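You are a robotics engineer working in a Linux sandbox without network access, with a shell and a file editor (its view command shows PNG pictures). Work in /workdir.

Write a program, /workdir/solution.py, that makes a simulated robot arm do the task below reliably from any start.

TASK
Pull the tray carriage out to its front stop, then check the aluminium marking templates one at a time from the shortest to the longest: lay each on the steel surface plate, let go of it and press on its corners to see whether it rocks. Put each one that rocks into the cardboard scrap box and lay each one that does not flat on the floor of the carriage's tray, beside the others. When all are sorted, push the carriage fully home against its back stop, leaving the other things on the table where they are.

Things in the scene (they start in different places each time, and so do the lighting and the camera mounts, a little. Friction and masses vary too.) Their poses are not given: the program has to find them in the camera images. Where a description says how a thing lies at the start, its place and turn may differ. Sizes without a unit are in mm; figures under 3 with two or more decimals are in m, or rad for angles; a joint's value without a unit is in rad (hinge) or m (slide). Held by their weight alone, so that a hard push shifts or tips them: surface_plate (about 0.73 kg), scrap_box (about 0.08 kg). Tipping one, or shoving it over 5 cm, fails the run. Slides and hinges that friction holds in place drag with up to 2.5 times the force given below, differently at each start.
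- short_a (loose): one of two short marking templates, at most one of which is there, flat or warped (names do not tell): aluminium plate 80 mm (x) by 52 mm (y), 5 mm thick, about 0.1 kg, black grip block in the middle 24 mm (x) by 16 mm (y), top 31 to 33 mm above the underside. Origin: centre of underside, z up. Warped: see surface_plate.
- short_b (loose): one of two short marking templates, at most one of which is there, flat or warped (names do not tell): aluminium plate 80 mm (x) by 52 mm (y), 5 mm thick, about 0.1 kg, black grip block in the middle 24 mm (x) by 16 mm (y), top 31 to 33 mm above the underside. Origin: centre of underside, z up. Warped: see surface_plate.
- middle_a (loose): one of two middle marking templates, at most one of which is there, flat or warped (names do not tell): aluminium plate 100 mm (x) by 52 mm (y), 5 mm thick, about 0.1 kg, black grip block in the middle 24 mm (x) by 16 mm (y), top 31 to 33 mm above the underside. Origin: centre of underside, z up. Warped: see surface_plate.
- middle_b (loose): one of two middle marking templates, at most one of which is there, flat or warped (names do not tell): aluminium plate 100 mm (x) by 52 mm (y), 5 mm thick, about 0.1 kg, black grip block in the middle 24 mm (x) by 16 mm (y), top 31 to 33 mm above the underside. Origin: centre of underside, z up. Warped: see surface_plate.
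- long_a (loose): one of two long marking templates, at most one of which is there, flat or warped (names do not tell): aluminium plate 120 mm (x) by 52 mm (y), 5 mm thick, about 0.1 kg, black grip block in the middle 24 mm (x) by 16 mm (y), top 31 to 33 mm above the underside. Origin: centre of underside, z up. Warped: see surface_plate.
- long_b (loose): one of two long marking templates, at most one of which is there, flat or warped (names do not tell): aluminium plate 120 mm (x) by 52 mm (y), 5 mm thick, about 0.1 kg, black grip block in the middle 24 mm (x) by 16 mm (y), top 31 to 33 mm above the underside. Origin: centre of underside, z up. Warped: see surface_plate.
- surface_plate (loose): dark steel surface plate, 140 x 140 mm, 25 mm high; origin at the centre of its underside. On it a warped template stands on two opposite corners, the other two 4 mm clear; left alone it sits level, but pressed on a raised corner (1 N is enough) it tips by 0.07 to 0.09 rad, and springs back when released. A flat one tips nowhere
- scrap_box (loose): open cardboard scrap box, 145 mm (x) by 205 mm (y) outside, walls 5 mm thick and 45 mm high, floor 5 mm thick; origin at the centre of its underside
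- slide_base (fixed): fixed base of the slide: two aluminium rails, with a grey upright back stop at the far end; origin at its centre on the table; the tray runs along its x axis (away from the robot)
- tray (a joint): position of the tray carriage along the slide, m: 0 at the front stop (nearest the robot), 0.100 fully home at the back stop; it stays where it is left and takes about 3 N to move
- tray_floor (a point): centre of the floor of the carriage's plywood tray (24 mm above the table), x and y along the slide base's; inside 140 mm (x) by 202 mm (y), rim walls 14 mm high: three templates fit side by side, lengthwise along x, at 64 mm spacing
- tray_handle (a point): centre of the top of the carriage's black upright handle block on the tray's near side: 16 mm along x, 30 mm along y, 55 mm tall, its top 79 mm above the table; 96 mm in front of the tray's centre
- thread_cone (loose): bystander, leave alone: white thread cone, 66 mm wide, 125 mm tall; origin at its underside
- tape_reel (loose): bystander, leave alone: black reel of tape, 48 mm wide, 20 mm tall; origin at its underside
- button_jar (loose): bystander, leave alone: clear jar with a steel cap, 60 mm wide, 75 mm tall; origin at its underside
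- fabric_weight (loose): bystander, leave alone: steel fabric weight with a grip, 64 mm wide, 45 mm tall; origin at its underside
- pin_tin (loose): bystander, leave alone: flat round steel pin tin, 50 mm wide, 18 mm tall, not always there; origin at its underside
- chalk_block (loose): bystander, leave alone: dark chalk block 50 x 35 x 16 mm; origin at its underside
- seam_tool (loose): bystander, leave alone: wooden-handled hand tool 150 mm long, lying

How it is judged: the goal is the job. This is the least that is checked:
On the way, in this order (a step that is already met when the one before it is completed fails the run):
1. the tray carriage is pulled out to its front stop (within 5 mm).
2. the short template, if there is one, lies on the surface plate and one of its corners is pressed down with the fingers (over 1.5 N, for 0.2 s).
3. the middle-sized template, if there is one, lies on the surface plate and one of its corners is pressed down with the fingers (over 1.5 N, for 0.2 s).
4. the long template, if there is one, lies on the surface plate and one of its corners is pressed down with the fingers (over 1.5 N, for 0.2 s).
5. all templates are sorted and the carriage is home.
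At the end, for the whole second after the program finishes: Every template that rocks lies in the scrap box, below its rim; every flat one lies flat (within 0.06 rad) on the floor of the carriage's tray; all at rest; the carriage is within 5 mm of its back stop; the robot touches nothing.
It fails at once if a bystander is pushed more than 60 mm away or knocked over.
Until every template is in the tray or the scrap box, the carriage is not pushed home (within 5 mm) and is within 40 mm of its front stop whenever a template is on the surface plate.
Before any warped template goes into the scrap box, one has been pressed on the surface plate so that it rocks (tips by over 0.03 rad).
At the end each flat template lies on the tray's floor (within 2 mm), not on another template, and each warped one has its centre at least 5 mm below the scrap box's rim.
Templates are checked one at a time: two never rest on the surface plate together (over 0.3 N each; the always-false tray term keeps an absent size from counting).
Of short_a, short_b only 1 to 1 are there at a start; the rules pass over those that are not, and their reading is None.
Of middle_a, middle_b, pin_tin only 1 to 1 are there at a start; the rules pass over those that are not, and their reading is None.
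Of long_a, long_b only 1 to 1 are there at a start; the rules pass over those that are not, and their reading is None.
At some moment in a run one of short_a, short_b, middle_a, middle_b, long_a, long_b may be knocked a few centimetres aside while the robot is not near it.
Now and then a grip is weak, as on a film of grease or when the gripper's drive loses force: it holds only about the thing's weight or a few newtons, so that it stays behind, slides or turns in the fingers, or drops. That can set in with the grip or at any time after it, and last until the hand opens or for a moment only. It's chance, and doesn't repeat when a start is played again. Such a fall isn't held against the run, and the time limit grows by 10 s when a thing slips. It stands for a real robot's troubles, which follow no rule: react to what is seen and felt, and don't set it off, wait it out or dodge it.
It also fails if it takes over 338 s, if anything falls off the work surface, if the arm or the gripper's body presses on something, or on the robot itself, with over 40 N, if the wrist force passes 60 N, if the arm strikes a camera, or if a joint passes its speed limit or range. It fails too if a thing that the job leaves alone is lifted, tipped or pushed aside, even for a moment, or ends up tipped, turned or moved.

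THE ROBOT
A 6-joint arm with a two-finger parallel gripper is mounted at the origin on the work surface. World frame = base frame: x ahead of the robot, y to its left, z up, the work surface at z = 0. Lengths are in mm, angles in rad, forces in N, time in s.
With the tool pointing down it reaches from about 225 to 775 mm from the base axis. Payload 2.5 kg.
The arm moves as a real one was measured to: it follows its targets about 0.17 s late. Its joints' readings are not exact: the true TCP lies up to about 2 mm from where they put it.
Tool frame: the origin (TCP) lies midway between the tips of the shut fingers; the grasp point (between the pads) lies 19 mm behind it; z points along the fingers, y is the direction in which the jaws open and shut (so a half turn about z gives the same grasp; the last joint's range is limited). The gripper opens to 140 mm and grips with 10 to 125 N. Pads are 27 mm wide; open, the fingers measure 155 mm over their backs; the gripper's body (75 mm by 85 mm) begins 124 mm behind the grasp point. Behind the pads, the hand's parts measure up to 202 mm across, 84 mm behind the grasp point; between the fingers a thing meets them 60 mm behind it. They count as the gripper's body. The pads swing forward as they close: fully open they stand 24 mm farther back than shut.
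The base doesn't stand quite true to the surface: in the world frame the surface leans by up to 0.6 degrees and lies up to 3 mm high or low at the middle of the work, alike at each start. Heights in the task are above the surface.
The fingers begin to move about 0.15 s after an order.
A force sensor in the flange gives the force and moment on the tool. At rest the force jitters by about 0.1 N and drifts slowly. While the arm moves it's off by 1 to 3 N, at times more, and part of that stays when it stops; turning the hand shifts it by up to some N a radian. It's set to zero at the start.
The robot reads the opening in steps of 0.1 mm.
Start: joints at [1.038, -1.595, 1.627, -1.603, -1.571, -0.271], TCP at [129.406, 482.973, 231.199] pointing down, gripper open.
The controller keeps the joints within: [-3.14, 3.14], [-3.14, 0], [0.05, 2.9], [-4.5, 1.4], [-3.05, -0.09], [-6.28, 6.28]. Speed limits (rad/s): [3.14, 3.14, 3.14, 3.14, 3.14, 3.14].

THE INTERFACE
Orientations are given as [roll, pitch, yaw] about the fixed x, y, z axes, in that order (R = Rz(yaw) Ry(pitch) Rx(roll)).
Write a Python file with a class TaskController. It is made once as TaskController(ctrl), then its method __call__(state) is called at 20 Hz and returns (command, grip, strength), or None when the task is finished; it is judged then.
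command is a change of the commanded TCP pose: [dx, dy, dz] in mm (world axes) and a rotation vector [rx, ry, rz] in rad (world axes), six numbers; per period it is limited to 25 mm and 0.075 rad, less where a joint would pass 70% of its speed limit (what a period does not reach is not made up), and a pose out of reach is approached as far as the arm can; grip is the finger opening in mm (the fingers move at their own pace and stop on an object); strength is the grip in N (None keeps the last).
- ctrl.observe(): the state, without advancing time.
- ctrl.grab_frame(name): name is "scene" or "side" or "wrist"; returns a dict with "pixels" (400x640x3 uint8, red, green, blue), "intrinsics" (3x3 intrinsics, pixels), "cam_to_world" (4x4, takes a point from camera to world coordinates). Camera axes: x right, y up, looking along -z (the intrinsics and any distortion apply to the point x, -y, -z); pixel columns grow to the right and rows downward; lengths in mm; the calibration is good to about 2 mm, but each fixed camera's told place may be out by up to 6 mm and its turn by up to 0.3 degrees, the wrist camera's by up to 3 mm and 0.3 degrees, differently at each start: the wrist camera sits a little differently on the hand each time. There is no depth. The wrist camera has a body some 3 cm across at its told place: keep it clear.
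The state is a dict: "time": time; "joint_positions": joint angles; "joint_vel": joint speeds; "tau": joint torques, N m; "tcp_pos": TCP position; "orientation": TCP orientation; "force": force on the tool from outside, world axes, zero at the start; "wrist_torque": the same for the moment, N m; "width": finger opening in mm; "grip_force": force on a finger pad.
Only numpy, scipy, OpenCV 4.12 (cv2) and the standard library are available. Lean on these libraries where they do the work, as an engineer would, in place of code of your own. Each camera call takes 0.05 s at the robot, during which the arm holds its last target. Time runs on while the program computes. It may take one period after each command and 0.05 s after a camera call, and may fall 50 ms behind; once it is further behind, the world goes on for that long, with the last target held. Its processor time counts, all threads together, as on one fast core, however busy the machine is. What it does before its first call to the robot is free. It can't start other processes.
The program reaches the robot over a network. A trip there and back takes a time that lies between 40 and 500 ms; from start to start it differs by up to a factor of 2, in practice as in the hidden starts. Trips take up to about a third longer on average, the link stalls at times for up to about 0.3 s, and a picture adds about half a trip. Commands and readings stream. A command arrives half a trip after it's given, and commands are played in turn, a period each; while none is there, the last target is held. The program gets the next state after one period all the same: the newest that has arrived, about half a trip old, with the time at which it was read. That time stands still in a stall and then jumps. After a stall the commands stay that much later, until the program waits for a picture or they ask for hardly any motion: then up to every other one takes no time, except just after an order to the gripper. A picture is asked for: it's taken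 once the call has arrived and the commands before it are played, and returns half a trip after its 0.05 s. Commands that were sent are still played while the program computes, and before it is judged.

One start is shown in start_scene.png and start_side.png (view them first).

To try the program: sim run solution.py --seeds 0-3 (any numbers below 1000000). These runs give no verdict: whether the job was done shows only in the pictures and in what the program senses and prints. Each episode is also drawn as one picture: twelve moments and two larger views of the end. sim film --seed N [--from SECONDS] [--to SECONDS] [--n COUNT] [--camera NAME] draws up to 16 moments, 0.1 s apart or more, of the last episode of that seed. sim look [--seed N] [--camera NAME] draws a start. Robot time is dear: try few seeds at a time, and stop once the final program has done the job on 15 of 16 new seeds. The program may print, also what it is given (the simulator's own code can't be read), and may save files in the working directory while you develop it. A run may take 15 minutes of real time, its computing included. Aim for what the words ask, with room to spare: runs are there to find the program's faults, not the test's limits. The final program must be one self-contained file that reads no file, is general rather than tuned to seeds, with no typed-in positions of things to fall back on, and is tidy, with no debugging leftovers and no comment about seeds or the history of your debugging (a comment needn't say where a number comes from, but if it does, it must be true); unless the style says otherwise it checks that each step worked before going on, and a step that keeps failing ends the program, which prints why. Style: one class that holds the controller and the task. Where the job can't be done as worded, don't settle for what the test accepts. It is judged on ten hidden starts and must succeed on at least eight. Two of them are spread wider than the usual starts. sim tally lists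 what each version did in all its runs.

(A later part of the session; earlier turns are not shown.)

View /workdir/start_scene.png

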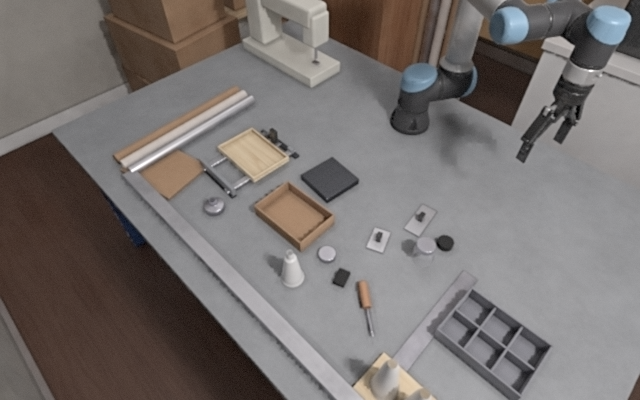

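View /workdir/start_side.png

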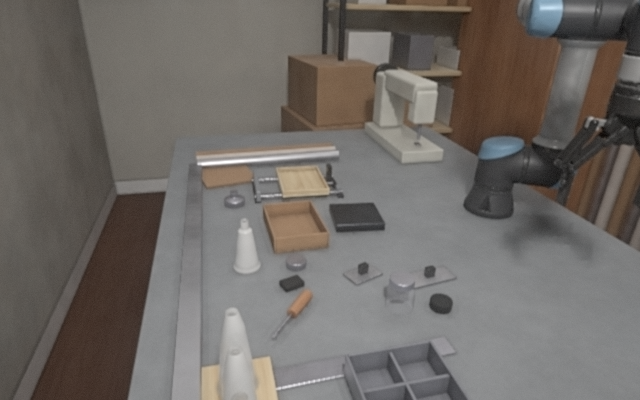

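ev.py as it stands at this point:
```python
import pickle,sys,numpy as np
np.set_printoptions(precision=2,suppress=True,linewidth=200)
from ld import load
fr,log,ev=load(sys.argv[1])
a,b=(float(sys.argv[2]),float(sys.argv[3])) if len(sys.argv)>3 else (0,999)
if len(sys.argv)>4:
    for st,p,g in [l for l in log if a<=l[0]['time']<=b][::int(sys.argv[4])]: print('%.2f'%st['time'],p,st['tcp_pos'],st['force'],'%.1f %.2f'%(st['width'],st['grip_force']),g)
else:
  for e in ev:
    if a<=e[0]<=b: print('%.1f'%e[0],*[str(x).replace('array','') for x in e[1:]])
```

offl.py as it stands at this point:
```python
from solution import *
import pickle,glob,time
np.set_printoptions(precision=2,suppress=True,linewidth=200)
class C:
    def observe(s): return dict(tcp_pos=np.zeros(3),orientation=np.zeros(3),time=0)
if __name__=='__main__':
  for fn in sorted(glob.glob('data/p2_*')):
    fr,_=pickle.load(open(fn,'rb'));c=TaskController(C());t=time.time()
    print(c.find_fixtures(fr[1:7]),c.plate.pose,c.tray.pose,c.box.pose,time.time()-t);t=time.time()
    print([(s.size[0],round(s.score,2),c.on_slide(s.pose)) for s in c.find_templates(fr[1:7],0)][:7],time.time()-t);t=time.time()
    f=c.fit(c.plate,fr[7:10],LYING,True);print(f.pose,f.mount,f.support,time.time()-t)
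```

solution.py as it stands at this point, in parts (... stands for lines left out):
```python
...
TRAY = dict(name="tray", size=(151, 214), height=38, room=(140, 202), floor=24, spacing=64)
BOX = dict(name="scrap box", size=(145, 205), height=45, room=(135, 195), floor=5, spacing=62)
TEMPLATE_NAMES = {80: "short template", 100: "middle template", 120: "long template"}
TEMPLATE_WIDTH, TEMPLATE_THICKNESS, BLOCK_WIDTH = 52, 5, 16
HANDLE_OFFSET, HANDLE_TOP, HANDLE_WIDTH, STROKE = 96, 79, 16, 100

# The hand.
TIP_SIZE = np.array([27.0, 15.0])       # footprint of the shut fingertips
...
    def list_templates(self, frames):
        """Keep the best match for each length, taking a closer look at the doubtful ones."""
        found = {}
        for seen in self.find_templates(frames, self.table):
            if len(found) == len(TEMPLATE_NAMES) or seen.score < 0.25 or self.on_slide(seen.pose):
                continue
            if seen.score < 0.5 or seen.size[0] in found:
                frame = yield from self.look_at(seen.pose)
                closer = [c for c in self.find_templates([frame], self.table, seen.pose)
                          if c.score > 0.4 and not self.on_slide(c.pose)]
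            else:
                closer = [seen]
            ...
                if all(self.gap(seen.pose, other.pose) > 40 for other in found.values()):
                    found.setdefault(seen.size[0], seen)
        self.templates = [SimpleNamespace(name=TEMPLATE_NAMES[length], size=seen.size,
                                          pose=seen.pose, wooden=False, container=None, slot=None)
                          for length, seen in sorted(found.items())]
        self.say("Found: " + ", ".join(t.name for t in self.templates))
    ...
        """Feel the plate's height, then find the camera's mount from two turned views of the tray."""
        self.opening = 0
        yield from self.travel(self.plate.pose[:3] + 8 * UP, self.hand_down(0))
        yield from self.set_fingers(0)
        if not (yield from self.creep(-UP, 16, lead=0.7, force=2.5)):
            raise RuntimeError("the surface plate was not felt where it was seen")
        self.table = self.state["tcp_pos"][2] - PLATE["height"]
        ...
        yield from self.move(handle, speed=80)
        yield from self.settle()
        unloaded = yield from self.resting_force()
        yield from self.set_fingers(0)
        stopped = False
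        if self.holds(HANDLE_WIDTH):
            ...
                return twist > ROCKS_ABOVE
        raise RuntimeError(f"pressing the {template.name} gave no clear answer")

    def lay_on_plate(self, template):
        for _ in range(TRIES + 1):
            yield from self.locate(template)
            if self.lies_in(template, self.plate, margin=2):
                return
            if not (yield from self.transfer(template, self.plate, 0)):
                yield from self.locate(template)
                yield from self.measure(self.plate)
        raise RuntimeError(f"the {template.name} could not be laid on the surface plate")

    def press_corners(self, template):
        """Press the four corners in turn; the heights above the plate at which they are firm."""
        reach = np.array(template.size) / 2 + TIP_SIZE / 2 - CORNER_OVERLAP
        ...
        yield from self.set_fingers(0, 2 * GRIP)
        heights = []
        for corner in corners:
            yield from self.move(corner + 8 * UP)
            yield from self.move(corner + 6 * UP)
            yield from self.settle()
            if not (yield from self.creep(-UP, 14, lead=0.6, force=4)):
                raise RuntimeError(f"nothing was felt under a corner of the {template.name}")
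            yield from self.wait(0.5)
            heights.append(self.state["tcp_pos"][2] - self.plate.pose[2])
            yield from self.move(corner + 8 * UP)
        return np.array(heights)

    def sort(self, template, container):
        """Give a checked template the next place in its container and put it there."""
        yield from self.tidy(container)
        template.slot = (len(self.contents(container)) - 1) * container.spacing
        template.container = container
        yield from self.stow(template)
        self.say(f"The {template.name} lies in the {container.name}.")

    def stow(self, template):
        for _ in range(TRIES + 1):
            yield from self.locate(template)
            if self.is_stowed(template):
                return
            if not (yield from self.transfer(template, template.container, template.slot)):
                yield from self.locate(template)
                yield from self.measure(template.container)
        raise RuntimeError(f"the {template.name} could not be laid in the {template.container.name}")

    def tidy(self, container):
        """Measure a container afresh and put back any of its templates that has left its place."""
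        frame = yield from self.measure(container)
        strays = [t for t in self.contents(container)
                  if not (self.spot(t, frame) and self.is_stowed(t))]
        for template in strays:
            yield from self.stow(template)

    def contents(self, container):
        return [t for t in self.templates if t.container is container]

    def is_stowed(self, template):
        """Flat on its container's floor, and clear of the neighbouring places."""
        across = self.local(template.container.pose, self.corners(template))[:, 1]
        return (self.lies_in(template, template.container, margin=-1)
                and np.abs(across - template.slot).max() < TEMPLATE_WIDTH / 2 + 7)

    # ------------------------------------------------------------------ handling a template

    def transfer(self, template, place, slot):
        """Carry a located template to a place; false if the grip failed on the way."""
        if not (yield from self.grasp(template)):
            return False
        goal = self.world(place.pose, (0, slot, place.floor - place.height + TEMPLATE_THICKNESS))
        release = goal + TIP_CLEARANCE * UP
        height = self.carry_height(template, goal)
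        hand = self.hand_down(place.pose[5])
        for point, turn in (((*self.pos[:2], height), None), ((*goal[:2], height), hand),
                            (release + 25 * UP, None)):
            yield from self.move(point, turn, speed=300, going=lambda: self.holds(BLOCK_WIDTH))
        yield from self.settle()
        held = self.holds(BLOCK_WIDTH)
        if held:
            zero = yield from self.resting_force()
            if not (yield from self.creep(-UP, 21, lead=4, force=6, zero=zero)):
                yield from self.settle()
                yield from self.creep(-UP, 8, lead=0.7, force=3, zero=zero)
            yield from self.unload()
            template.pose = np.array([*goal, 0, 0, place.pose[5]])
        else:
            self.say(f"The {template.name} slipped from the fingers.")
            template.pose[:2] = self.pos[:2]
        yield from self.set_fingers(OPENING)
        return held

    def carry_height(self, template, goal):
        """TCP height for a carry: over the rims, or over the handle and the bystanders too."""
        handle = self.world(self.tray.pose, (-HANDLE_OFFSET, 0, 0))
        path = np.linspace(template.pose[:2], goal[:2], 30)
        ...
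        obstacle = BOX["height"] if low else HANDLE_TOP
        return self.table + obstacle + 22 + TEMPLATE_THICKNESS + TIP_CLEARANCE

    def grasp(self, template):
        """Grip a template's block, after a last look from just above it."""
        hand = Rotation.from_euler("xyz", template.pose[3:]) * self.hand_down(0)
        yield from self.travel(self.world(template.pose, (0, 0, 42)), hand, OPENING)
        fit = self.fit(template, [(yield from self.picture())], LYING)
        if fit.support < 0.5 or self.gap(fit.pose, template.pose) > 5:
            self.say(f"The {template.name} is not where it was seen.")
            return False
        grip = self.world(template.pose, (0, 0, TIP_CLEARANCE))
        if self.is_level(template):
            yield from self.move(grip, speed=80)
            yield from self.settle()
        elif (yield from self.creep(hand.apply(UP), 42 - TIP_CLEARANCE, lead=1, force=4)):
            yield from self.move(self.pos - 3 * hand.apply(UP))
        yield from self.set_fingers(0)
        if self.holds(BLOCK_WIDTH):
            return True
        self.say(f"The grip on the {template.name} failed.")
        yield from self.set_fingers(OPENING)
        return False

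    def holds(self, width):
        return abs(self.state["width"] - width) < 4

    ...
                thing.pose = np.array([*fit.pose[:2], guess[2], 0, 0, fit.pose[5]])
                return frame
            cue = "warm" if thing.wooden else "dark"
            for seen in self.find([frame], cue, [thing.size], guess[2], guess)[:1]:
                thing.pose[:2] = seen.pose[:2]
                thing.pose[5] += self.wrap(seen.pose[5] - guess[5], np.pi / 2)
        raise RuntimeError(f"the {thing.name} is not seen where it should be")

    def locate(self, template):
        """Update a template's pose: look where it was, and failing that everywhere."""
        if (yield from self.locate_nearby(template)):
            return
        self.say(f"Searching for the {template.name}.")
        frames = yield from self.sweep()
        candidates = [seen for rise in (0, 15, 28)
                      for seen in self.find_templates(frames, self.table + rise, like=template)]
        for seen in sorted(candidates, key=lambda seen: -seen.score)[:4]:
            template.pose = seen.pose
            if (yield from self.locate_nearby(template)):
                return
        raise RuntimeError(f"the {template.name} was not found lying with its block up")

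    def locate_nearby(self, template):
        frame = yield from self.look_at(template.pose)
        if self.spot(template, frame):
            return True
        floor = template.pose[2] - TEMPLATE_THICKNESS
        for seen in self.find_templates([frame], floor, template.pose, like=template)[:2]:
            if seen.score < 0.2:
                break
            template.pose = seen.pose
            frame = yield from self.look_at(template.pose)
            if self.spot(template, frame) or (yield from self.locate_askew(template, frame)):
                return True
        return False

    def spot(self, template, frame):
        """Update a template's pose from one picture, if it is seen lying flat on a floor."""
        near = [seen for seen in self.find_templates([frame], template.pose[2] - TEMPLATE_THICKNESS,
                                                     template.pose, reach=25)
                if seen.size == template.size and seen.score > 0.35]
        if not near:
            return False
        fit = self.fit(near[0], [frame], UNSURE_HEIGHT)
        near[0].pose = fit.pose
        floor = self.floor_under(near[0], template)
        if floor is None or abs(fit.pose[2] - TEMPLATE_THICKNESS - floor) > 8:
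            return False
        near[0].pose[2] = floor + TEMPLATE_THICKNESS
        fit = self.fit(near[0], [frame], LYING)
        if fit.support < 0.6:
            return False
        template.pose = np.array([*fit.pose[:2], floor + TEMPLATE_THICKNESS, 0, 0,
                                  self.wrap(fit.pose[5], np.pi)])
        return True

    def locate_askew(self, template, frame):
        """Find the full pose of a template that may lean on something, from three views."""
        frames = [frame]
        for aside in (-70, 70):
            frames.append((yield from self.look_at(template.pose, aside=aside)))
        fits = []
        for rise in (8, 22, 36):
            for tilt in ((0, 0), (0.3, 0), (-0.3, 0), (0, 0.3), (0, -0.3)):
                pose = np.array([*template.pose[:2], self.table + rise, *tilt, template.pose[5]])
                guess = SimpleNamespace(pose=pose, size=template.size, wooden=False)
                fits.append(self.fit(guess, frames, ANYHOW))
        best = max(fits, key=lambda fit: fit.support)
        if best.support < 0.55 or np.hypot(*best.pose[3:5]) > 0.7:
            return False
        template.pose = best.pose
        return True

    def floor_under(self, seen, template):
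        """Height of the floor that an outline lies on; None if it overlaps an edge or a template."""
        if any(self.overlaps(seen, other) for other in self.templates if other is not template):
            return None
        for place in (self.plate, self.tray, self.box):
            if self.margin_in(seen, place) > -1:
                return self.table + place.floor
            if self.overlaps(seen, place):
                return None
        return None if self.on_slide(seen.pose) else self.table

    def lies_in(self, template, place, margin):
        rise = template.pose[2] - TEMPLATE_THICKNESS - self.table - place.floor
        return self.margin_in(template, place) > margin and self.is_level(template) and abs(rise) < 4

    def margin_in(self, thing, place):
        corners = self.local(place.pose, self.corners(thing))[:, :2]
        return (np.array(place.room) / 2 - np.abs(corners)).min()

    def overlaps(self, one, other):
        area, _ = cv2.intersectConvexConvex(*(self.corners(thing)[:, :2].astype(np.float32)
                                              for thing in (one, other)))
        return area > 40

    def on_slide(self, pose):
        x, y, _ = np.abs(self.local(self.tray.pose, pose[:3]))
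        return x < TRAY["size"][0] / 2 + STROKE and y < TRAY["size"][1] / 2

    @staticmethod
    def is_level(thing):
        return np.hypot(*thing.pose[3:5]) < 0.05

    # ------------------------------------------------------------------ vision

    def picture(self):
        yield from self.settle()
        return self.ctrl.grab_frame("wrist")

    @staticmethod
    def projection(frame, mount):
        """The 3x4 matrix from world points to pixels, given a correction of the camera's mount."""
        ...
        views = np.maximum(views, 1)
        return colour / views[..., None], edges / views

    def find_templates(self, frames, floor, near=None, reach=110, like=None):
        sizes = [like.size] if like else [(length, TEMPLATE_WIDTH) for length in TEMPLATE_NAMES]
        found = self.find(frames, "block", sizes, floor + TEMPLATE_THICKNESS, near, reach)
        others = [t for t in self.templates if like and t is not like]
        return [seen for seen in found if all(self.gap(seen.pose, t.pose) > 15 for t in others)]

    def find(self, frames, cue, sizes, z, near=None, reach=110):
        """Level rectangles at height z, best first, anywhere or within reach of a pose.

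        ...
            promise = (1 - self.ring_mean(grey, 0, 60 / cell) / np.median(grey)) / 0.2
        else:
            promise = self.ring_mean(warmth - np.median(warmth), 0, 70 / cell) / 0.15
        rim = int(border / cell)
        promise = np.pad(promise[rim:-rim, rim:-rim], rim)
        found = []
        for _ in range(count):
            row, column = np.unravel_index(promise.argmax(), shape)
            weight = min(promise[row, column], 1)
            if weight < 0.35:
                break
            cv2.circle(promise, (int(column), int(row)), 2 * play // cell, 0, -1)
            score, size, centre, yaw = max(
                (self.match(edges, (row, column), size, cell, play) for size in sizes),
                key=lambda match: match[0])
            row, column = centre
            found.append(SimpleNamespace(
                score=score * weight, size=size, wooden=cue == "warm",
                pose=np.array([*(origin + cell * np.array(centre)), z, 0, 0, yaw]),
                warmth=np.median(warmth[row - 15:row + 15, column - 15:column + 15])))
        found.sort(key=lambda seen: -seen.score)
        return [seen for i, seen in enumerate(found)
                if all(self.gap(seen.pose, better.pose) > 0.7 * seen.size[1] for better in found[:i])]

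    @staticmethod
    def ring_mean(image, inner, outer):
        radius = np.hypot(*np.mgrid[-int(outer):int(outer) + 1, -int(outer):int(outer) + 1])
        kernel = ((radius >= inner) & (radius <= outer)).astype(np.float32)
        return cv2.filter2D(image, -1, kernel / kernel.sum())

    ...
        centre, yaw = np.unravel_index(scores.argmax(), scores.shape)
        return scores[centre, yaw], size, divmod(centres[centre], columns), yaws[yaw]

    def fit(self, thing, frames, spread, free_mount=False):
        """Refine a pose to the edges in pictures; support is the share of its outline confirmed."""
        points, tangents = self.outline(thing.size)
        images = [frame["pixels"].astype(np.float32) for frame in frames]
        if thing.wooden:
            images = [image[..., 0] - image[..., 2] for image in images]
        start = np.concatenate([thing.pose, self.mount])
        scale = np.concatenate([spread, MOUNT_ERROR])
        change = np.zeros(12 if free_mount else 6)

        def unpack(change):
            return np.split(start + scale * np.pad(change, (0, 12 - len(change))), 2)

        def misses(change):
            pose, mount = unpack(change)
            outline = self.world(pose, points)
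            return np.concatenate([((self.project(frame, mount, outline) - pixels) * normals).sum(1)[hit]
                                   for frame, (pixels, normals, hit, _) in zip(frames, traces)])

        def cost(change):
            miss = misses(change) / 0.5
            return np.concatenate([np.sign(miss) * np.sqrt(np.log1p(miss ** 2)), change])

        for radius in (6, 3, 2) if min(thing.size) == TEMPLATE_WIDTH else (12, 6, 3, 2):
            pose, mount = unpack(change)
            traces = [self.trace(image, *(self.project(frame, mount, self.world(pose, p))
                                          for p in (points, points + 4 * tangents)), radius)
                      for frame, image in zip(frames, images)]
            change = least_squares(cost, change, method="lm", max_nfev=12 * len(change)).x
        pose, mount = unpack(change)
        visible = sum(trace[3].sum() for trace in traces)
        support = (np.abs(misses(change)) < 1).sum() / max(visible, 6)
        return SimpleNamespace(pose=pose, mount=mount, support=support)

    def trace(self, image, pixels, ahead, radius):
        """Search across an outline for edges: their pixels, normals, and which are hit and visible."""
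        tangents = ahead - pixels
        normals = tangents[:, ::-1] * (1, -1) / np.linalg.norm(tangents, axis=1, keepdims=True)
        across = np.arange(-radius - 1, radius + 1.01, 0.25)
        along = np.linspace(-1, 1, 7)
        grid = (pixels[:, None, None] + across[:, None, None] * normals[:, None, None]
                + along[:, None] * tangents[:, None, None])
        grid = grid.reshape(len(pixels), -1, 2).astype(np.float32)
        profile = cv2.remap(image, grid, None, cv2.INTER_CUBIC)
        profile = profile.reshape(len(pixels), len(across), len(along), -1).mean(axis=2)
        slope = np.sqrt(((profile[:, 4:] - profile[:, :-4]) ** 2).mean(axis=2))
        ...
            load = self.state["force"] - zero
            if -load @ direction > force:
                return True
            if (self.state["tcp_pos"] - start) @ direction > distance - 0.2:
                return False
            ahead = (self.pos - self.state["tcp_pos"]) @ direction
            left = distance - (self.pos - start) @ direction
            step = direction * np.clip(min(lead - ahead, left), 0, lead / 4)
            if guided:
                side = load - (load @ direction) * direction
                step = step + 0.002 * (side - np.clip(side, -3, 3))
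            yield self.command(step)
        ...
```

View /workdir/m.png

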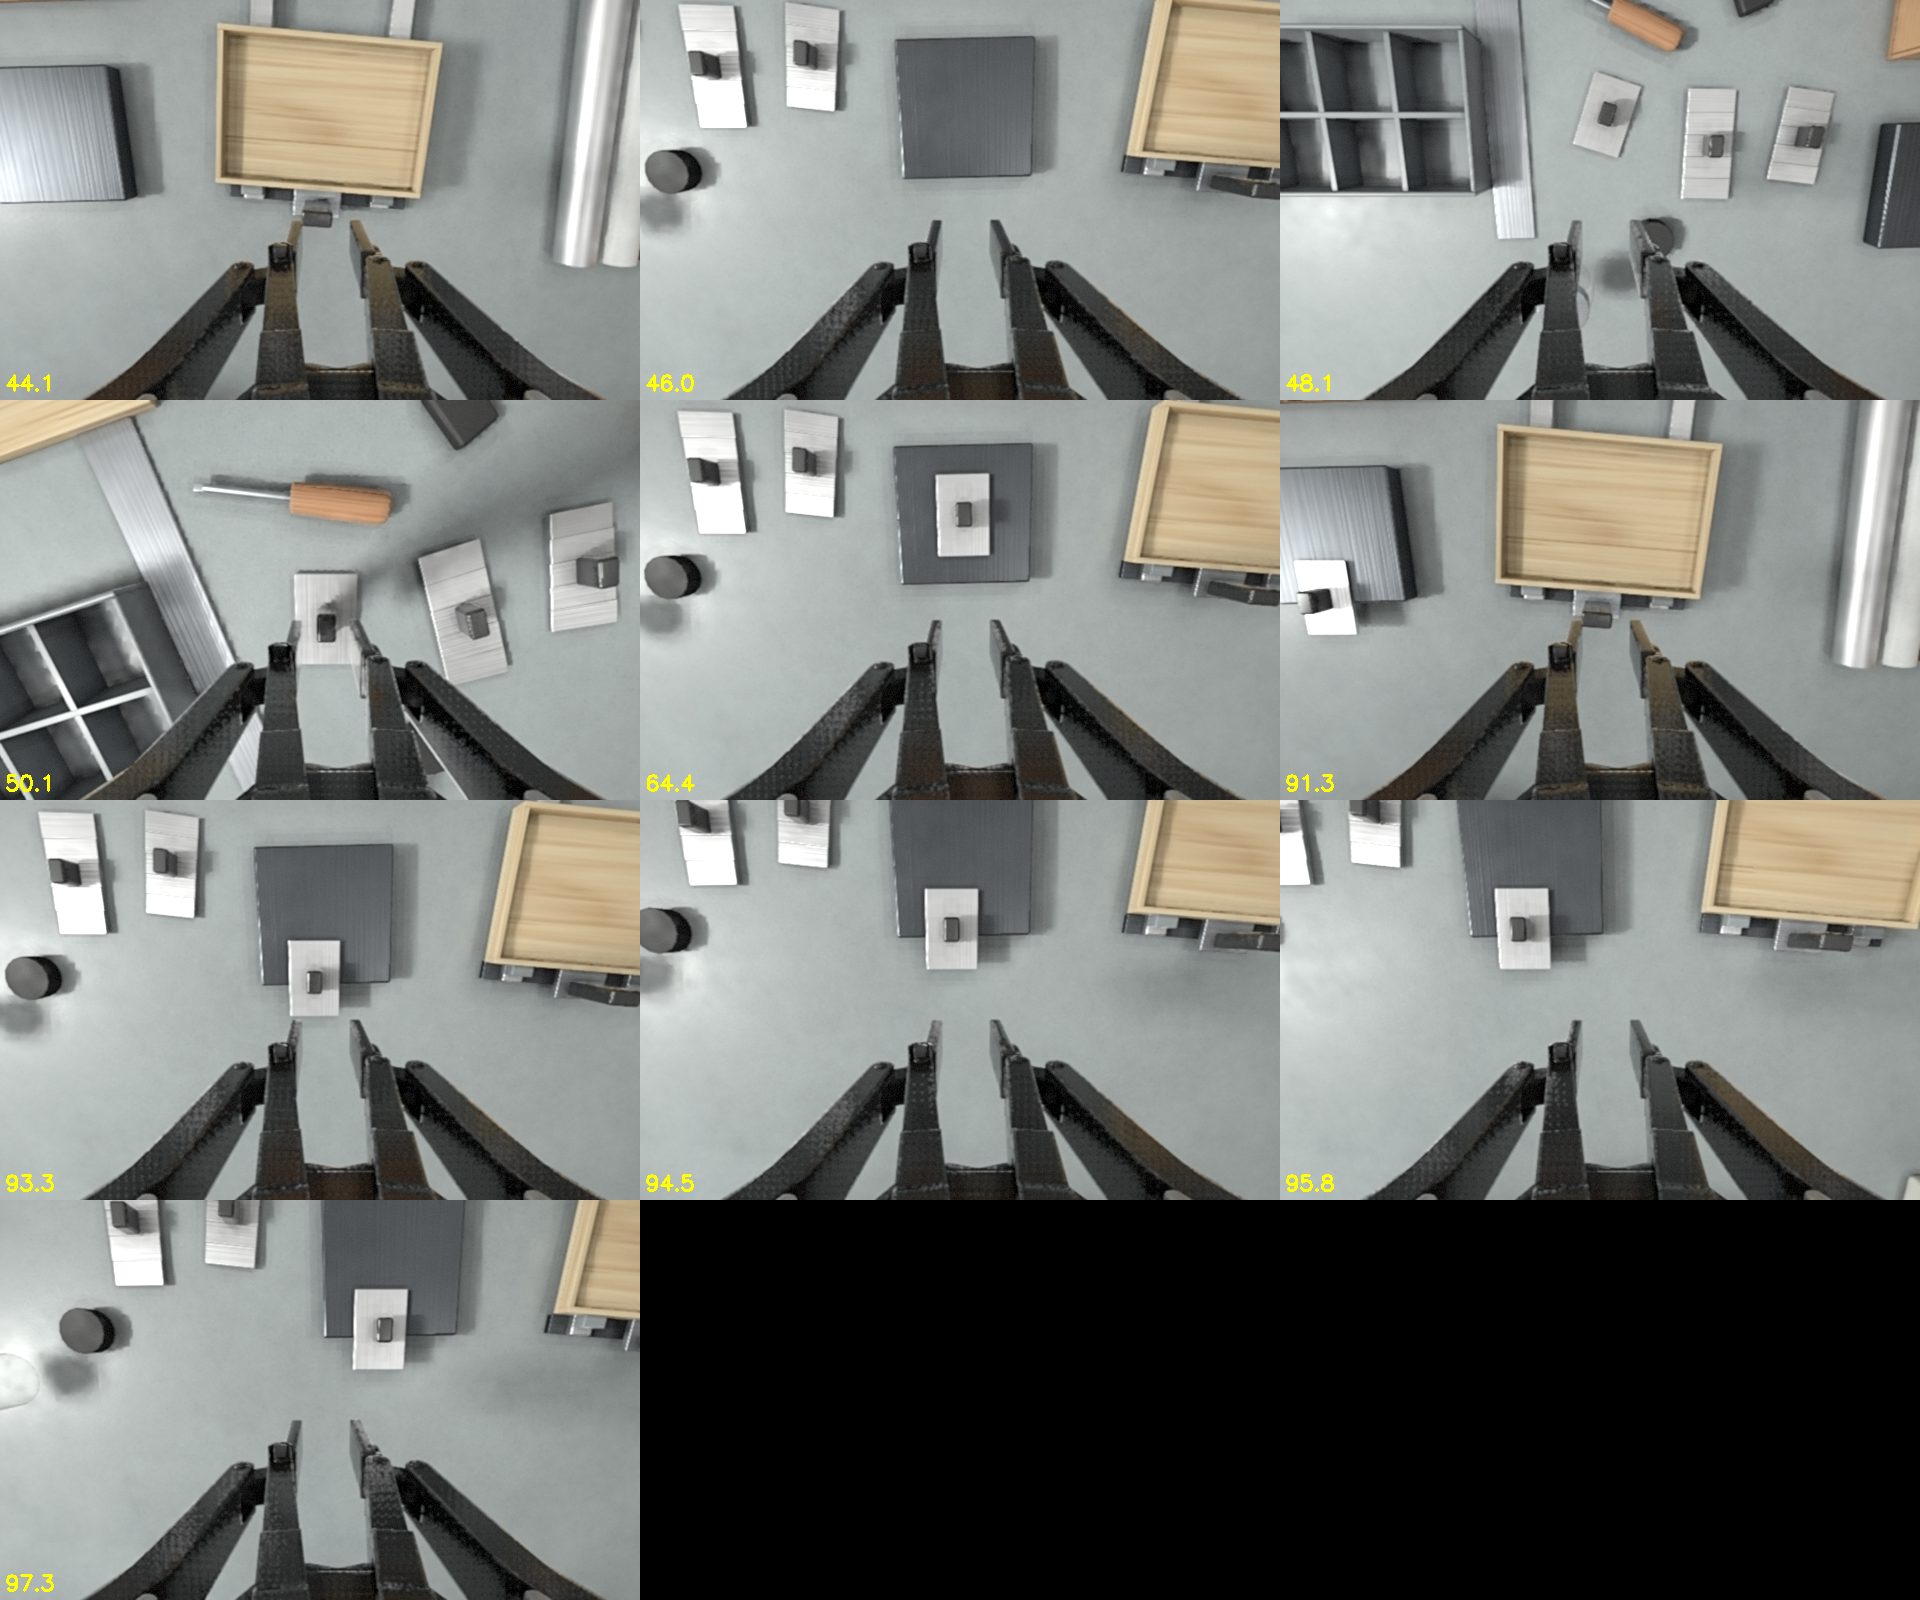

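```bash
cd /workdir; python3 ev.py 111553 50.5 62 6 | cut -c1-130; python3 ev.py 111553 38.5 41.5 3; python3 - <<'E'
s=open('solution.py').read()
def cut(a,b,new):
    global s
    i=s.index(a);j=s.index(b,i);s=s[:i]+new+s[j:]
def rep(a,b):
    global s
    assert s.count(a)==1,(a,s.count(a));s=s.replace(a,b)
cut("    def lay_on_plate","    def press_corners",'''    def lay_on_plate(self, template):
        for attempt in range(TRIES + 1):
            yield from self.locate(template)
            if self.lies_in(template, self.plate, margin=2):
                return
            if attempt < TRIES:
                yield from self.transfer(template, self.plate, 0)
        raise RuntimeError(f"the {template.name} could not be laid on the surface plate")

''')
cut("    def sort(self","    # ------------------------------------------------------------------ handling",'''    def sort(self, template, container):
        yield from self.tidy(container)
        template.container = container
        yield from self.stow(template)
        self.say(f"The {template.name} lies in the {container.name}.")

    def stow(self, template):
        """Lay a template flat in its container, first straightening any that are in the way."""
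        container = template.container
        for attempt in range(TRIES + 1):
            yield from self.locate(template)
            if self.lies_in(template, container):
                return
            if attempt == TRIES:
                break
            others = [t for t in self.contents(container) if t is not template]
            slot = self.free_slot(container, others)
            if slot is not None:
                yield from self.transfer(template, container, slot)
                continue
            stray = min(others, key=lambda t: self.free_slot(container, [t], count=True))
            others.remove(stray)
            yield from self.locate(stray)
            yield from self.transfer(stray, container, self.free_slot(container, others))
            yield from self.locate(stray)
        raise RuntimeError(f"the {template.name} could not be laid in the {container.name}")

    def tidy(self, container):
        """Measure a container afresh and put back any of its templates that no longer lies flat."""
        frame = yield from self.measure(container)
        strays = [t for t in self.contents(container)
                  if not (self.spot(t, frame) and self.lies_in(t, container))]
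        for template in strays:
            yield from self.locate(template)
        for template in strays:
            if not self.lies_in(template, container):
                yield from self.stow(template)

    def contents(self, container):
        return [t for t in self.templates if t.container is container]

    def free_slots(self, container, templates):
        """Which of a container's three places, given by their y, these templates leave free."""
        slots = [SimpleNamespace(y=y, size=(container.room[0], TEMPLATE_WIDTH + 8),
                                 pose=np.array([*self.world(container.pose, (0, y, 0)),
                                                *container.pose[3:]]))
                 for y in (-container.spacing, 0, container.spacing)]
        return [slot.y for slot in slots if not any(self.overlaps(slot, t) for t in templates)]

''')
rep('''            slot = self.free_slot(container, others)
            if slot is not None:
                yield from self.transfer(template, container, slot)
                continue
            stray = min(others, key=lambda t: self.free_slot(container, [t], count=True))
            others.remove(stray)
            yield from self.locate(stray)
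            yield from self.transfer(stray, container, self.free_slot(container, others))
            yield from self.locate(stray)
''','''            slots = self.free_slots(container, others)
            if slots:
                yield from self.transfer(template, container, slots[0])
            else:
                yield from self.make_room(container, others)
''')
rep('''    def tidy(self''','''    def make_room(self, container, templates):
        """Move the template that blocks the most places into a single one."""
        for stray in sorted(templates, key=lambda t: len(self.free_slots(container, [t]))):
            slots = self.free_slots(container, [t for t in templates if t is not stray])
            if slots:
                yield from self.locate(stray)
                yield from self.transfer(stray, container, slots[0])
                yield from self.locate(stray)
                return
        raise RuntimeError(f"there is no room in the {container.name}")

    def tidy(self''')
cut("    def transfer(self","    def carry_height",'''    def transfer(self, template, place, slot):
        """Try to carry a located template to a place; its pose is left as the best guess."""
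        if not (yield from self.grasp(template)):
            return
        goal = self.world(place.pose, (0, slot, place.floor - place.height + TEMPLATE_THICKNESS))
        height = self.carry_height(template, goal)
        path = (((*self.pos[:2], height), None),
                ((*goal[:2], height), self.hand_down(place.pose[5])),
                (goal + (TIP_CLEARANCE + 25) * UP, None))
        for point, hand in path:
            yield from self.move(point, hand, speed=300, going=lambda: self.holds(BLOCK_WIDTH))
        if self.holds(BLOCK_WIDTH):
            yield from self.settle()
        if not self.holds(BLOCK_WIDTH):
            self.say(f"The {template.name} slipped from the fingers.")
            template.pose[:2] = self.state["tcp_pos"][:2]
            yield from self.set_fingers(OPENING)
            yield from self.measure(place)
            return
        # The first stretch is guarded too: a template that has slid down touches early.
        zero = yield from self.resting_force()
        if not (yield from self.creep(-UP, 21, lead=4, force=6, zero=zero)):
            yield from self.creep(-UP, 7, lead=0.7, force=3, zero=zero)
        yield from self.unload()
        yield from self.set_fingers(OPENING)
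        template.pose = np.array([*goal, 0, 0, place.pose[5]])

''')
cut("    def grasp(self","        yield from self.set_fingers(0)\n        if self.holds(BLOCK",'''    def grasp(self, template):
        """Grip a template's block, after a last look from just above it."""
        yield from self.travel(self.world(template.pose, (0, 0, 45)), self.hand_on(template), OPENING)
        frame = yield from self.picture()
        close = self.fit(template, [frame], LYING)
        both = self.fit(template, template.frames + [frame], ANYHOW)
        if close.support < 0.6 or both.support < 0.6 or self.gap(close.pose, template.pose) > 8:
            self.say(f"The {template.name} is not where it was seen.")
            return False
        surprise = both.pose - template.pose
        if template.askew or abs(surprise[2]) > 4 or np.hypot(*surprise[3:5]) > 0.15:
            template.pose = both.pose
            hand = self.hand_on(template)
            yield from self.move(self.world(template.pose, (0, 0, 45)), hand)
            yield from self.move(self.world(template.pose, (0, 0, TIP_CLEARANCE + 10)), speed=40)
            yield from self.settle()
            if (yield from self.creep(hand.apply(UP), 10, lead=1, force=4)):
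                yield from self.move(self.state["tcp_pos"] - 3 * hand.apply(UP))
        else:
            yield from self.move(self.world(template.pose, (0, 0, TIP_CLEARANCE)), speed=100)
        yield from self.settle()
''')
rep('''    def holds(self''','''    def hand_on(self, template):
        return Rotation.from_euler("xyz", template.pose[3:]) * self.hand_down(0)

    def holds(self''')
cut("    def locate(self","    def margin_in",'''    def locate(self, template):
        """Update a template's pose: look where it was, then round about, then everywhere."""
        if self.spot(template, (yield from self.look_at(template.pose))):
            return
        last = template.pose
        frame = yield from self.look_at(last, height=SWEEP_HEIGHT)
        if (yield from self.examine(template, self.candidates(template, [frame], last, 130)[:2])):
            return
        self.say(f"Searching for the {template.name}.")
        frames = yield from self.sweep()
        if not (yield from self.examine(template, self.candidates(template, frames)[:4])):
            raise RuntimeError(f"the {template.name} was not found lying with its block up")

    def candidates(self, template, frames, near=None, reach=None):
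        """Where a template may be, at whatever height, leaving out the other templates' places."""
        found = [seen for rise in (8, 30)
                 for seen in self.find(frames, "block", [template.size], self.table + rise, near, reach)
                 if seen.score > 0.15
                 and all(self.gap(seen.pose, t.pose) > 15 for t in self.templates if t is not template)]
        return self.distinct(found)

    def examine(self, template, candidates):
        """Look closely at candidates until one proves to be the template."""
        for seen in candidates:
            template.pose = seen.pose
            frame = yield from self.look_at(seen.pose)
            if self.spot(template, frame):
                return True
            for closer in self.candidates(template, [frame], seen.pose, 35)[:1]:
                template.pose = closer.pose
                if (yield from self.triangulate(template, frame)):
                    return True
        return False

    def spot(self, template, frame):
        """Update a template's pose from one picture, if it is seen lying flat on a floor."""
        found = self.find([frame], "block", TEMPLATE_SIZES, template.pose[2], template.pose, 30)
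        if not found or found[0].size != template.size or found[0].score < 0.45:
            return False
        seen = found[0]
        seen.pose = self.fit(seen, [frame], LYING).pose
        floor = self.floor_under(seen, template)
        if floor is None:
            return False
        seen.pose[2] = floor + TEMPLATE_THICKNESS
        fit = self.fit(seen, [frame], LYING)
        if fit.support < 0.7:
            return False
        template.pose = np.array([*fit.pose[:2], seen.pose[2], 0, 0, self.wrap(fit.pose[5], np.pi)])
        template.frames, template.askew = [frame], False
        return True

    def triangulate(self, template, frame):
        """Find the full pose of a template that may lean on something, from three views."""
        frames = [frame]
        for aside in (-60, 60):
            frames.append((yield from self.look_at(template.pose, aside=aside)))
        fits = []
        for rise in (12, 32):
            for tilt in ((0, 0), (0.35, 0), (-0.35, 0), (0, 0.3), (0, -0.3)):
                pose = np.array([*template.pose[:2], self.table + rise, *tilt, template.pose[5]])
                guess = SimpleNamespace(pose=pose, size=template.size, wooden=False)
                fits.append(self.fit(guess, frames, ANYHOW))
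        best = max(fits, key=lambda fit: fit.support)
        if best.support < 0.7 or np.hypot(*best.pose[3:5]) > 0.8:
            return False
        template.pose, template.frames, template.askew = best.pose, frames, True
        return True

    def floor_under(self, seen, template):
        """Height of the floor that an outline lies on; None if it may lean on something."""
        if any(self.overlaps(seen, other) for other in self.templates if other is not template):
            return None
        if np.abs(self.local(self.plate.pose, seen.pose[:3])[:2]).max() < PLATE["size"][0] / 2 - 5:
            return self.table + PLATE["floor"]
        for container in (self.tray, self.box):
            if self.margin_in(seen, container) > -1.5:
                return self.table + container.floor
        if self.on_slide(seen.pose) or any(self.overlaps(seen, place)
                                           for place in (self.plate, self.tray, self.box)):
            return None
        return self.table

    def lies_in(self, template, place, margin=-1.5):
        rise = template.pose[2] - TEMPLATE_THICKNESS - self.table - place.floor
        return (self.margin_in(template, place) > margin and abs(rise) < 2.5
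                and np.hypot(*template.pose[3:5]) < 0.05)

''')
cut('''    @staticmethod
    def is_level''',"    # ------------------------------------------------------------------ vision","")
cut("    def find_templates","    def find(self","")
rep("for seen in self.find_templates(frames, self.table):",'''z = self.table + TEMPLATE_THICKNESS
        for seen in self.find(frames, "block", TEMPLATE_SIZES, z):''')
rep('''closer = [c for c in self.find_templates([frame], self.table, seen.pose)
                          if c.score > 0.4 and''','''closer = [c for c in self.find([frame], "block", TEMPLATE_SIZES, z, seen.pose, 110)
                          if c.score > 0.5 and''')
rep("wooden=False, container=None, slot=None)","wooden=False, container=None)")
rep("TEMPLATE_WIDTH, TEMPLATE_THICKNESS, BLOCK_WIDTH = 52, 5, 16\n","TEMPLATE_WIDTH, TEMPLATE_THICKNESS, BLOCK_WIDTH = 52, 5, 16\nTEMPLATE_SIZES = [(length, TEMPLATE_WIDTH) for length in TEMPLATE_NAMES]\n")
rep("def find(self, frames, cue, sizes, z, near=None, reach=110):","def find(self, frames, cue, sizes, z, near=None, reach=None):")
rep("guess[2], guess)[:1]","guess[2], guess, 80)[:1]")
cut("        rim = int(border / cell)","    @staticmethod\n    def ring_mean",'''        rim = int(border / cell)
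        untried = np.pad(promise[rim:-rim, rim:-rim], rim)
        found = []
        for _ in range(count):
            row, column = np.unravel_index(untried.argmax(), shape)
            if untried[row, column] < 0.35:
                break
            cv2.circle(untried, (int(column), int(row)), 2 * play // cell, 0, -1)
            score, size, (row, column), yaw = max(
                (self.match(edges, (row, column), size, cell, play) for size in sizes),
                key=lambda match: match[0])
            near_centre = promise[row - 2:row + 3, column - 2:column + 3]
            found.append(SimpleNamespace(
                score=score * np.clip(near_centre.max(), 0, 1), size=size, wooden=cue == "warm",
                pose=np.array([*(origin + cell * np.array([row, column])), z, 0, 0, yaw]),
                warmth=np.median(warmth[row - 15:row + 15, column - 15:column + 15])))
        return self.distinct(found)

    def distinct(self, found):
        """Sort matches, best first, and drop those that repeat a better one."""
        found = sorted(found, key=lambda seen: -seen.score)
        return [seen for i, seen in enumerate(found)
                if all(self.gap(seen.pose, better.pose) > 0.7 * seen.size[1] for better in found[:i])]

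''')
cut("    def fit(self","        across = np.arange(-radius",'''    def fit(self, thing, frames, spread, free_mount=False):
        """Refine a pose to the edges in pictures; support is the share of its outline confirmed.

        Bright things look larger than they are, so the outline may also swell by a pixel or so.
        """
        points, tangents = self.outline(thing.size)
        images = [frame["pixels"].astype(np.float32) for frame in frames]
        if thing.wooden:
            images = [image[..., 0] - image[..., 2] for image in images]
        start = np.concatenate([thing.pose, [0], self.mount])
        scale = np.concatenate([spread, [0.3], MOUNT_ERROR])
        change = np.zeros(13 if free_mount else 7)

        def unpack(change):
            return np.split(start + scale * np.pad(change, (0, 13 - len(change))), [6, 7])

        def misses(change):
            pose, swell, mount = unpack(change)
            outline = self.world(pose, points)
            return swell + np.concatenate([
                ((self.project(frame, mount, outline) - pixels) * normals).sum(axis=1)[hit]
                for frame, (pixels, normals, hit, _) in zip(frames, traces)])

        def cost(change):
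            miss = misses(change) / 0.5
            return np.concatenate([np.sign(miss) * np.sqrt(np.log1p(miss ** 2)), change])

        for radius in (6, 3, 2.5) if min(thing.size) == TEMPLATE_WIDTH else (12, 6, 3, 2.5):
            pose, _, mount = unpack(change)
            traces = [self.trace(image, *(self.project(frame, mount, self.world(pose, p))
                                          for p in (points, points + 4 * tangents)), radius)
                      for frame, image in zip(frames, images)]
            change = least_squares(cost, change, method="lm", max_nfev=10 * len(change)).x
        pose, _, mount = unpack(change)
        visible = sum(trace[3].sum() for trace in traces)
        support = (np.abs(misses(change)) < 1).sum() / max(visible, 6)
        return SimpleNamespace(pose=pose, mount=mount, support=support)

    def trace(self, image, pixels, ahead, radius):
        """Search across an outline for edges: their pixels, normals, and which are hit and visible."""
        tangents = ahead - pixels
        normals = tangents[:, ::-1] * (1, -1) / np.linalg.norm(tangents, axis=1, keepdims=True)
        normals *= np.sign(((pixels - pixels.mean(axis=0)) * normals).sum(axis=1, keepdims=True))
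''')
rep('''            if (self.state["tcp_pos"] - start) @ direction > distance - 0.2:
                return False
            ahead = (self.pos - self.state["tcp_pos"]) @ direction
            left = distance - (self.pos - start) @ direction
''','''            ahead = (self.pos - self.state["tcp_pos"]) @ direction
            left = distance - (self.pos - start) @ direction
            if left < 0.01 and ahead < lead / 4:
                return False
''')
rep("ahead < lead / 4:","ahead < lead / 3:")
rep('''            yield from self.move(corner + 8 * UP)
            yield from self.move(corner + 6 * UP)
''','''            yield from self.move(corner + 5 * UP)
''')
rep('''            yield from self.move(corner + 8 * UP)
        return''','''            yield from self.move(corner + 5 * UP)
        return''')
open('solution.py','w').write(s)
E
python3 offl.py | grep -v '^\[4'; cat solution.py devtail.py > dev.py; sim run dev.py --seeds 1-3
```

```text
50.51 [561.89 420.72  37.87] [561.91 420.75  48.24] [ 4.13 -6.09  0.5 ] 34.1 0.00 34
50.73 [561.89 420.72  16.62] [561.97 420.78  41.72] [ 3.82 -5.97  1.04] 34.1 0.00 34
51.11 [561.89 420.72  12.37] [561.97 420.79  23.03] [ 3.64 -6.54 -0.14] 34.1 0.00 34
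51.40 [561.89 420.72  12.37] [561.82 420.7   13.  ] [ 3.81 -6.29  0.08] 34.1 0.00 34
51.71 [561.89 420.72  12.37] [561.9  420.74  12.38] [ 4.23 -5.69 -0.03] 34.1 0.00 0
51.99 [561.89 420.72  14.07] [561.98 420.77  12.48] [ 4.14 -6.23  1.38] 15.0 21.59 0
52.31 [561.89 420.72  68.68] [561.58 420.59  15.81] [ 3.81 -6.67 -2.61] 15.4 13.06 0
52.61 [561.89 420.72 113.37] [562.1  420.86  65.31] [ 4.35 -6.45 -0.77] 15.4 13.05 0
52.91 [557.13 396.72 113.37] [562.07 420.37 109.62] [ 4.09 -6.23 -0.48] 15.4 13.05 0
53.21 [545.03 335.67 113.37] [557.26 397.13 113.13] [ 5.09 -5.58 -0.31] 15.4 13.05 0
53.51 [528.85 254.05 113.37] [546.   338.22 113.45] [ 4.26 -5.65 -1.39] 15.4 13.05 0
53.81 [511.85 168.31 113.37] [530.37 257.88 113.57] [ 4.03 -4.85 -1.99] 15.4 13.05 0
54.11 [497.3   94.92 113.37] [513.5  172.73 113.54] [ 4.83 -5.9  -0.78] 15.4 13.05 0
54.41 [488.46  50.33 113.37] [498.66  99.27 113.42] [ 4.54 -4.47 -0.36] 15.4 13.05 0
54.71 [487.2   43.99 102.35] [489.26  53.76 113.32] [ 3.32 -4.15 -1.25] 15.4 13.05 0
54.99 [487.2   43.99  63.79] [487.54  44.37 103.53] [ 3.3  -4.47 -0.06] 15.4 13.06 0
55.29 [487.2   43.99  62.37] [487.02  44.05  68.46] [ 3.79 -4.85 -1.55] 15.4 13.05 0
55.61 [487.2   43.99  62.37] [487.12  44.02  62.43] [ 4.37 -4.04 -1.06] 15.4 13.05 0
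55.91 [487.2   43.99  58.37] [487.13  44.02  62.29] [ 4.17 -4.46 -0.44] 15.4 13.05 0
56.21 [487.2   43.99  54.94] [487.12  44.01  58.94] [ 4.12 -4.88 -1.06] 15.4 13.05 0
56.51 [487.2   43.99  51.14] [487.12  44.02  55.14] [ 4.36 -4.98 -0.36] 15.4 13.05 0
56.81 [487.2   43.99  47.34] [487.14  44.01  51.34] [ 3.81 -4.62 -0.28] 15.4 13.05 0
57.11 [487.2   43.99  43.53] [487.14  44.02  47.53] [ 3.98 -4.63 -0.72] 15.4 13.05 0
57.40 [487.2   43.99  41.37] [487.13  44.01  43.78] [ 4.08 -4.59 -1.07] 15.4 13.05 0
57.69 [487.2   43.99  41.02] [487.11  44.02  41.42] [ 3.85 -4.75 -0.27] 15.4 13.05 0
58.01 [487.2   43.99  40.26] [487.14  44.03  40.96] [ 4.06 -4.23 -0.55] 15.4 13.05 0
58.30 [487.2   43.99  39.52] [487.12  44.03  40.22] [ 3.73 -4.59 -0.65] 15.4 13.05 0
58.61 [487.2   43.99  38.77] [487.13  44.02  39.47] [ 3.85 -4.43 -0.3 ] 15.4 13.05 0
58.91 [487.2   43.99  38.04] [487.13  44.03  38.74] [ 4.39 -4.05 -0.92] 15.4 13.05 0
59.20 [487.2   43.99  37.48] [487.28  44.    38.18] [ 4.13 -3.83  1.71] 15.4 13.06 0
59.50 [487.2   43.99  36.89] [487.29  44.01  37.59] [ 4.12 -4.36  1.43] 15.4 13.05 0
59.80 [487.2   43.99  36.32] [487.29  44.01  37.02] [ 3.89 -4.35  1.54] 15.4 13.05 0
60.11 [487.2   43.99  35.74] [487.3   43.99  36.44] [ 4.55 -4.56  1.39] 15.4 13.06 0
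60.41 [487.2   43.99  35.16] [487.29  44.01  35.86] [ 3.92 -4.14  1.68] 15.4 13.06 0
60.71 [487.2   43.99  34.59] [487.29  43.99  35.29] [ 4.29 -4.31  1.73] 15.4 13.05 0
61.01 [487.2   43.99  34.02] [487.31  43.99  34.72] [ 4.49 -4.46  1.51] 15.4 13.05 0
61.30 [487.2   43.99  33.46] [487.3   43.99  34.16] [ 4.35 -4.85  1.54] 15.4 13.06 0
61.61 [487.2   43.99  33.37] [487.31  43.98  33.6 ] [ 4.02 -4.59  1.69] 15.5 13.05 0
61.91 [487.2   43.99  33.37] [487.29  43.99  33.45] [ 4.03 -4.46  1.42] 15.5 13.05 0
38.53 [ 417.49 -234.14   52.37] [ 419.97 -234.5    52.85] [  5.66 -10.52   3.49] 15.2 22.13 0
38.70 [ 416.72 -234.08   52.37] [ 419.2  -234.43   52.85] [  5.76 -10.68   3.12] 15.2 22.14 0
38.85 [ 416.06 -234.02   52.37] [ 418.53 -234.39   52.87] [  5.75 -10.75   2.97] 15.2 22.15 0
39.00 [ 415.33 -233.97   52.37] [ 417.81 -234.33   52.87] [  5.28 -10.66   3.45] 15.2 22.16 0
39.15 [ 414.66 -233.91   52.37] [ 417.13 -234.27   52.88] [ 5.31 -9.85  3.3 ] 15.2 22.17 0
39.30 [ 413.95 -233.85   52.37] [ 416.43 -234.22   52.88] [  5.31 -10.08   3.58] 15.2 22.18 0
39.45 [ 413.26 -233.8    52.37] [ 415.74 -234.17   52.89] [  5.17 -10.42   3.76] 15.2 22.19 0
39.60 [ 412.57 -233.74   52.37] [ 415.05 -234.11   52.88] [ 5.52 -9.89  3.81] 15.2 22.20 0
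39.75 [ 411.89 -233.69   52.37] [ 414.36 -234.07   52.89] [  5.63 -10.18   3.78] 15.2 22.20 0
39.90 [ 411.2  -233.63   52.37] [ 413.67 -234.01   52.9 ] [  5.87 -10.11   3.84] 15.2 22.21 0
40.05 [ 410.58 -233.58   52.38] [ 413.05 -233.96   52.9 ] [  7.44 -10.65   1.69] 15.2 22.16 0
40.20 [ 410.42 -233.57   52.37] [ 412.9  -233.94   52.93] [ 14.45 -12.55  -3.81] 15.2 22.63 0
40.35 [ 410.42 -233.57   52.37] [ 412.75 -233.92   52.95] [ 20.19 -14.93  -8.87] 15.2 23.31 0
40.50 [ 410.42 -233.57   52.37] [ 412.69 -233.9    52.95] [ 22.25 -15.27 -10.34] 15.2 23.68 0
40.65 [ 412.69 -233.91   52.95] [ 412.68 -233.9    52.95] [ 22.63 -15.35 -10.37] 15.2 23.76 34
40.79 [ 412.69 -233.91   52.95] [ 412.9  -233.86   52.97] [ 16.54 -13.52  -8.06] 15.2 22.84 34
40.95 [ 412.69 -233.91   52.95] [ 412.56 -233.82   52.83] [ -1.46 -10.06  -0.43] 25.0 0.00 34
41.10 [ 412.69 -233.91   52.95] [ 412.63 -233.88   52.92] [-1.11 -9.95  0.15] 34.1 0.00 34
41.24 [ 412.69 -233.91   65.58] [ 412.67 -233.88   52.93] [-0.83 -9.6   0.18] 34.1 0.00 34
41.39 [ 412.69 -233.91   94.28] [ 412.58 -233.79   54.03] [-0.54 -9.75 -0.84] 34.1 0.00 34
True [412.01  70.01  25.     0.     0.     0.16] [ 574.45 -256.55   42.      0.      0.      0.  ] [691.45  61.45  42.     0.     0.    -0.05] 0.5234174728393555
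seed 1: ran (222.11 s, 1.12 s of it while the program computed)
  peaks (forces smoothed over 0.04 s; joint_speed as a share of its limit): {'wrist_N': 26.31, 'joint_speed': 0.46}
  printed:
    tag 111795
    [  11.2] Found: short template, middle template, long template
    [  37.5] The carriage is at its front stop.
    [  72.7] short template: pressed corners at [5.2 4.9 4.7 5.5] mm
    [  89.5] The short template lies in the tray.
    [ 129.1] middle template: pressed corners at [5.2 4.4 4.5 5.2] mm
    [ 145.9] The middle template lies in the tray.
    [ 184.5] long template: pressed corners at [5.3 4.6 4.5 5.5] mm
    [ 204.6] The long template lies in the tray.
    [ 220.6] All templates are sorted and the carriage is home.
seed 2: ran (170.96 s, 1.05 s of it while the program computed)
  peaks (forces smoothed over 0.04 s; joint_speed as a share of its limit): {'wrist_N': 27.54, 'joint_speed': 0.46}
  printed:
    tag 113470
    [  17.1] Found: short template, long template
    [  44.5] The carriage is at its front stop.
    [  82.6] short template: pressed corners at [5.1 4.8 4.8 5.4] mm
    [ 101.5] The short template lies in the tray.
    [ 137.6] long template: pressed corners at [5.2 4.5 4.5 5.4] mm
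    [ 154.6] The long template lies in the tray.
    [ 169.4] All templates are sorted and the carriage is home.
seed 3: ran (225.97 s, 1.84 s of it while the program computed)
  peaks (forces smoothed over 0.04 s; joint_speed as a share of its limit): {'wrist_N': 25.95, 'joint_speed': 0.46}
  printed:
    tag 113394
    [  13.5] Found: short template, middle template, long template
    [  39.2] The carriage is at its front stop.
    [  77.9] short template: pressed corners at [5.1 4.8 4.8 5.5] mm
    [  96.9] The short template lies in the tray.
    [ 131.8] middle template: pressed corners at [5.2 4.6 4.7 5.5] mm
    [ 148.3] The middle template lies in the tray.
    [ 189.4] long template: pressed corners at [5.3 4.5 4.5 5.5] mm
    [ 208.1] The long template lies in the tray.
    [ 224.4] All templates are sorted and the carriage is home.
seed 1 drawn, picture: /workdir/pics/film_19_1.png
seed 2 drawn, picture: /workdir/pics/film_19_2.png
seed 3 drawn, picture: /workdir/pics/film_19_3.png
3 run
Traceback (most recent call last):
  File "/workdir/offl.py", line 10, in <module>
    print([(s.size[0],round(s.score,2),c.on_slide(s.pose)) for s in c.find_templates(fr[1:7],0)][:7],time.time()-t);t=time.time()
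                                                                    ^^^^^^^^^^^^^^^^
AttributeError: 'TaskController' object has no attribute 'find_templates'. Did you mean: 'list_templates'?
```

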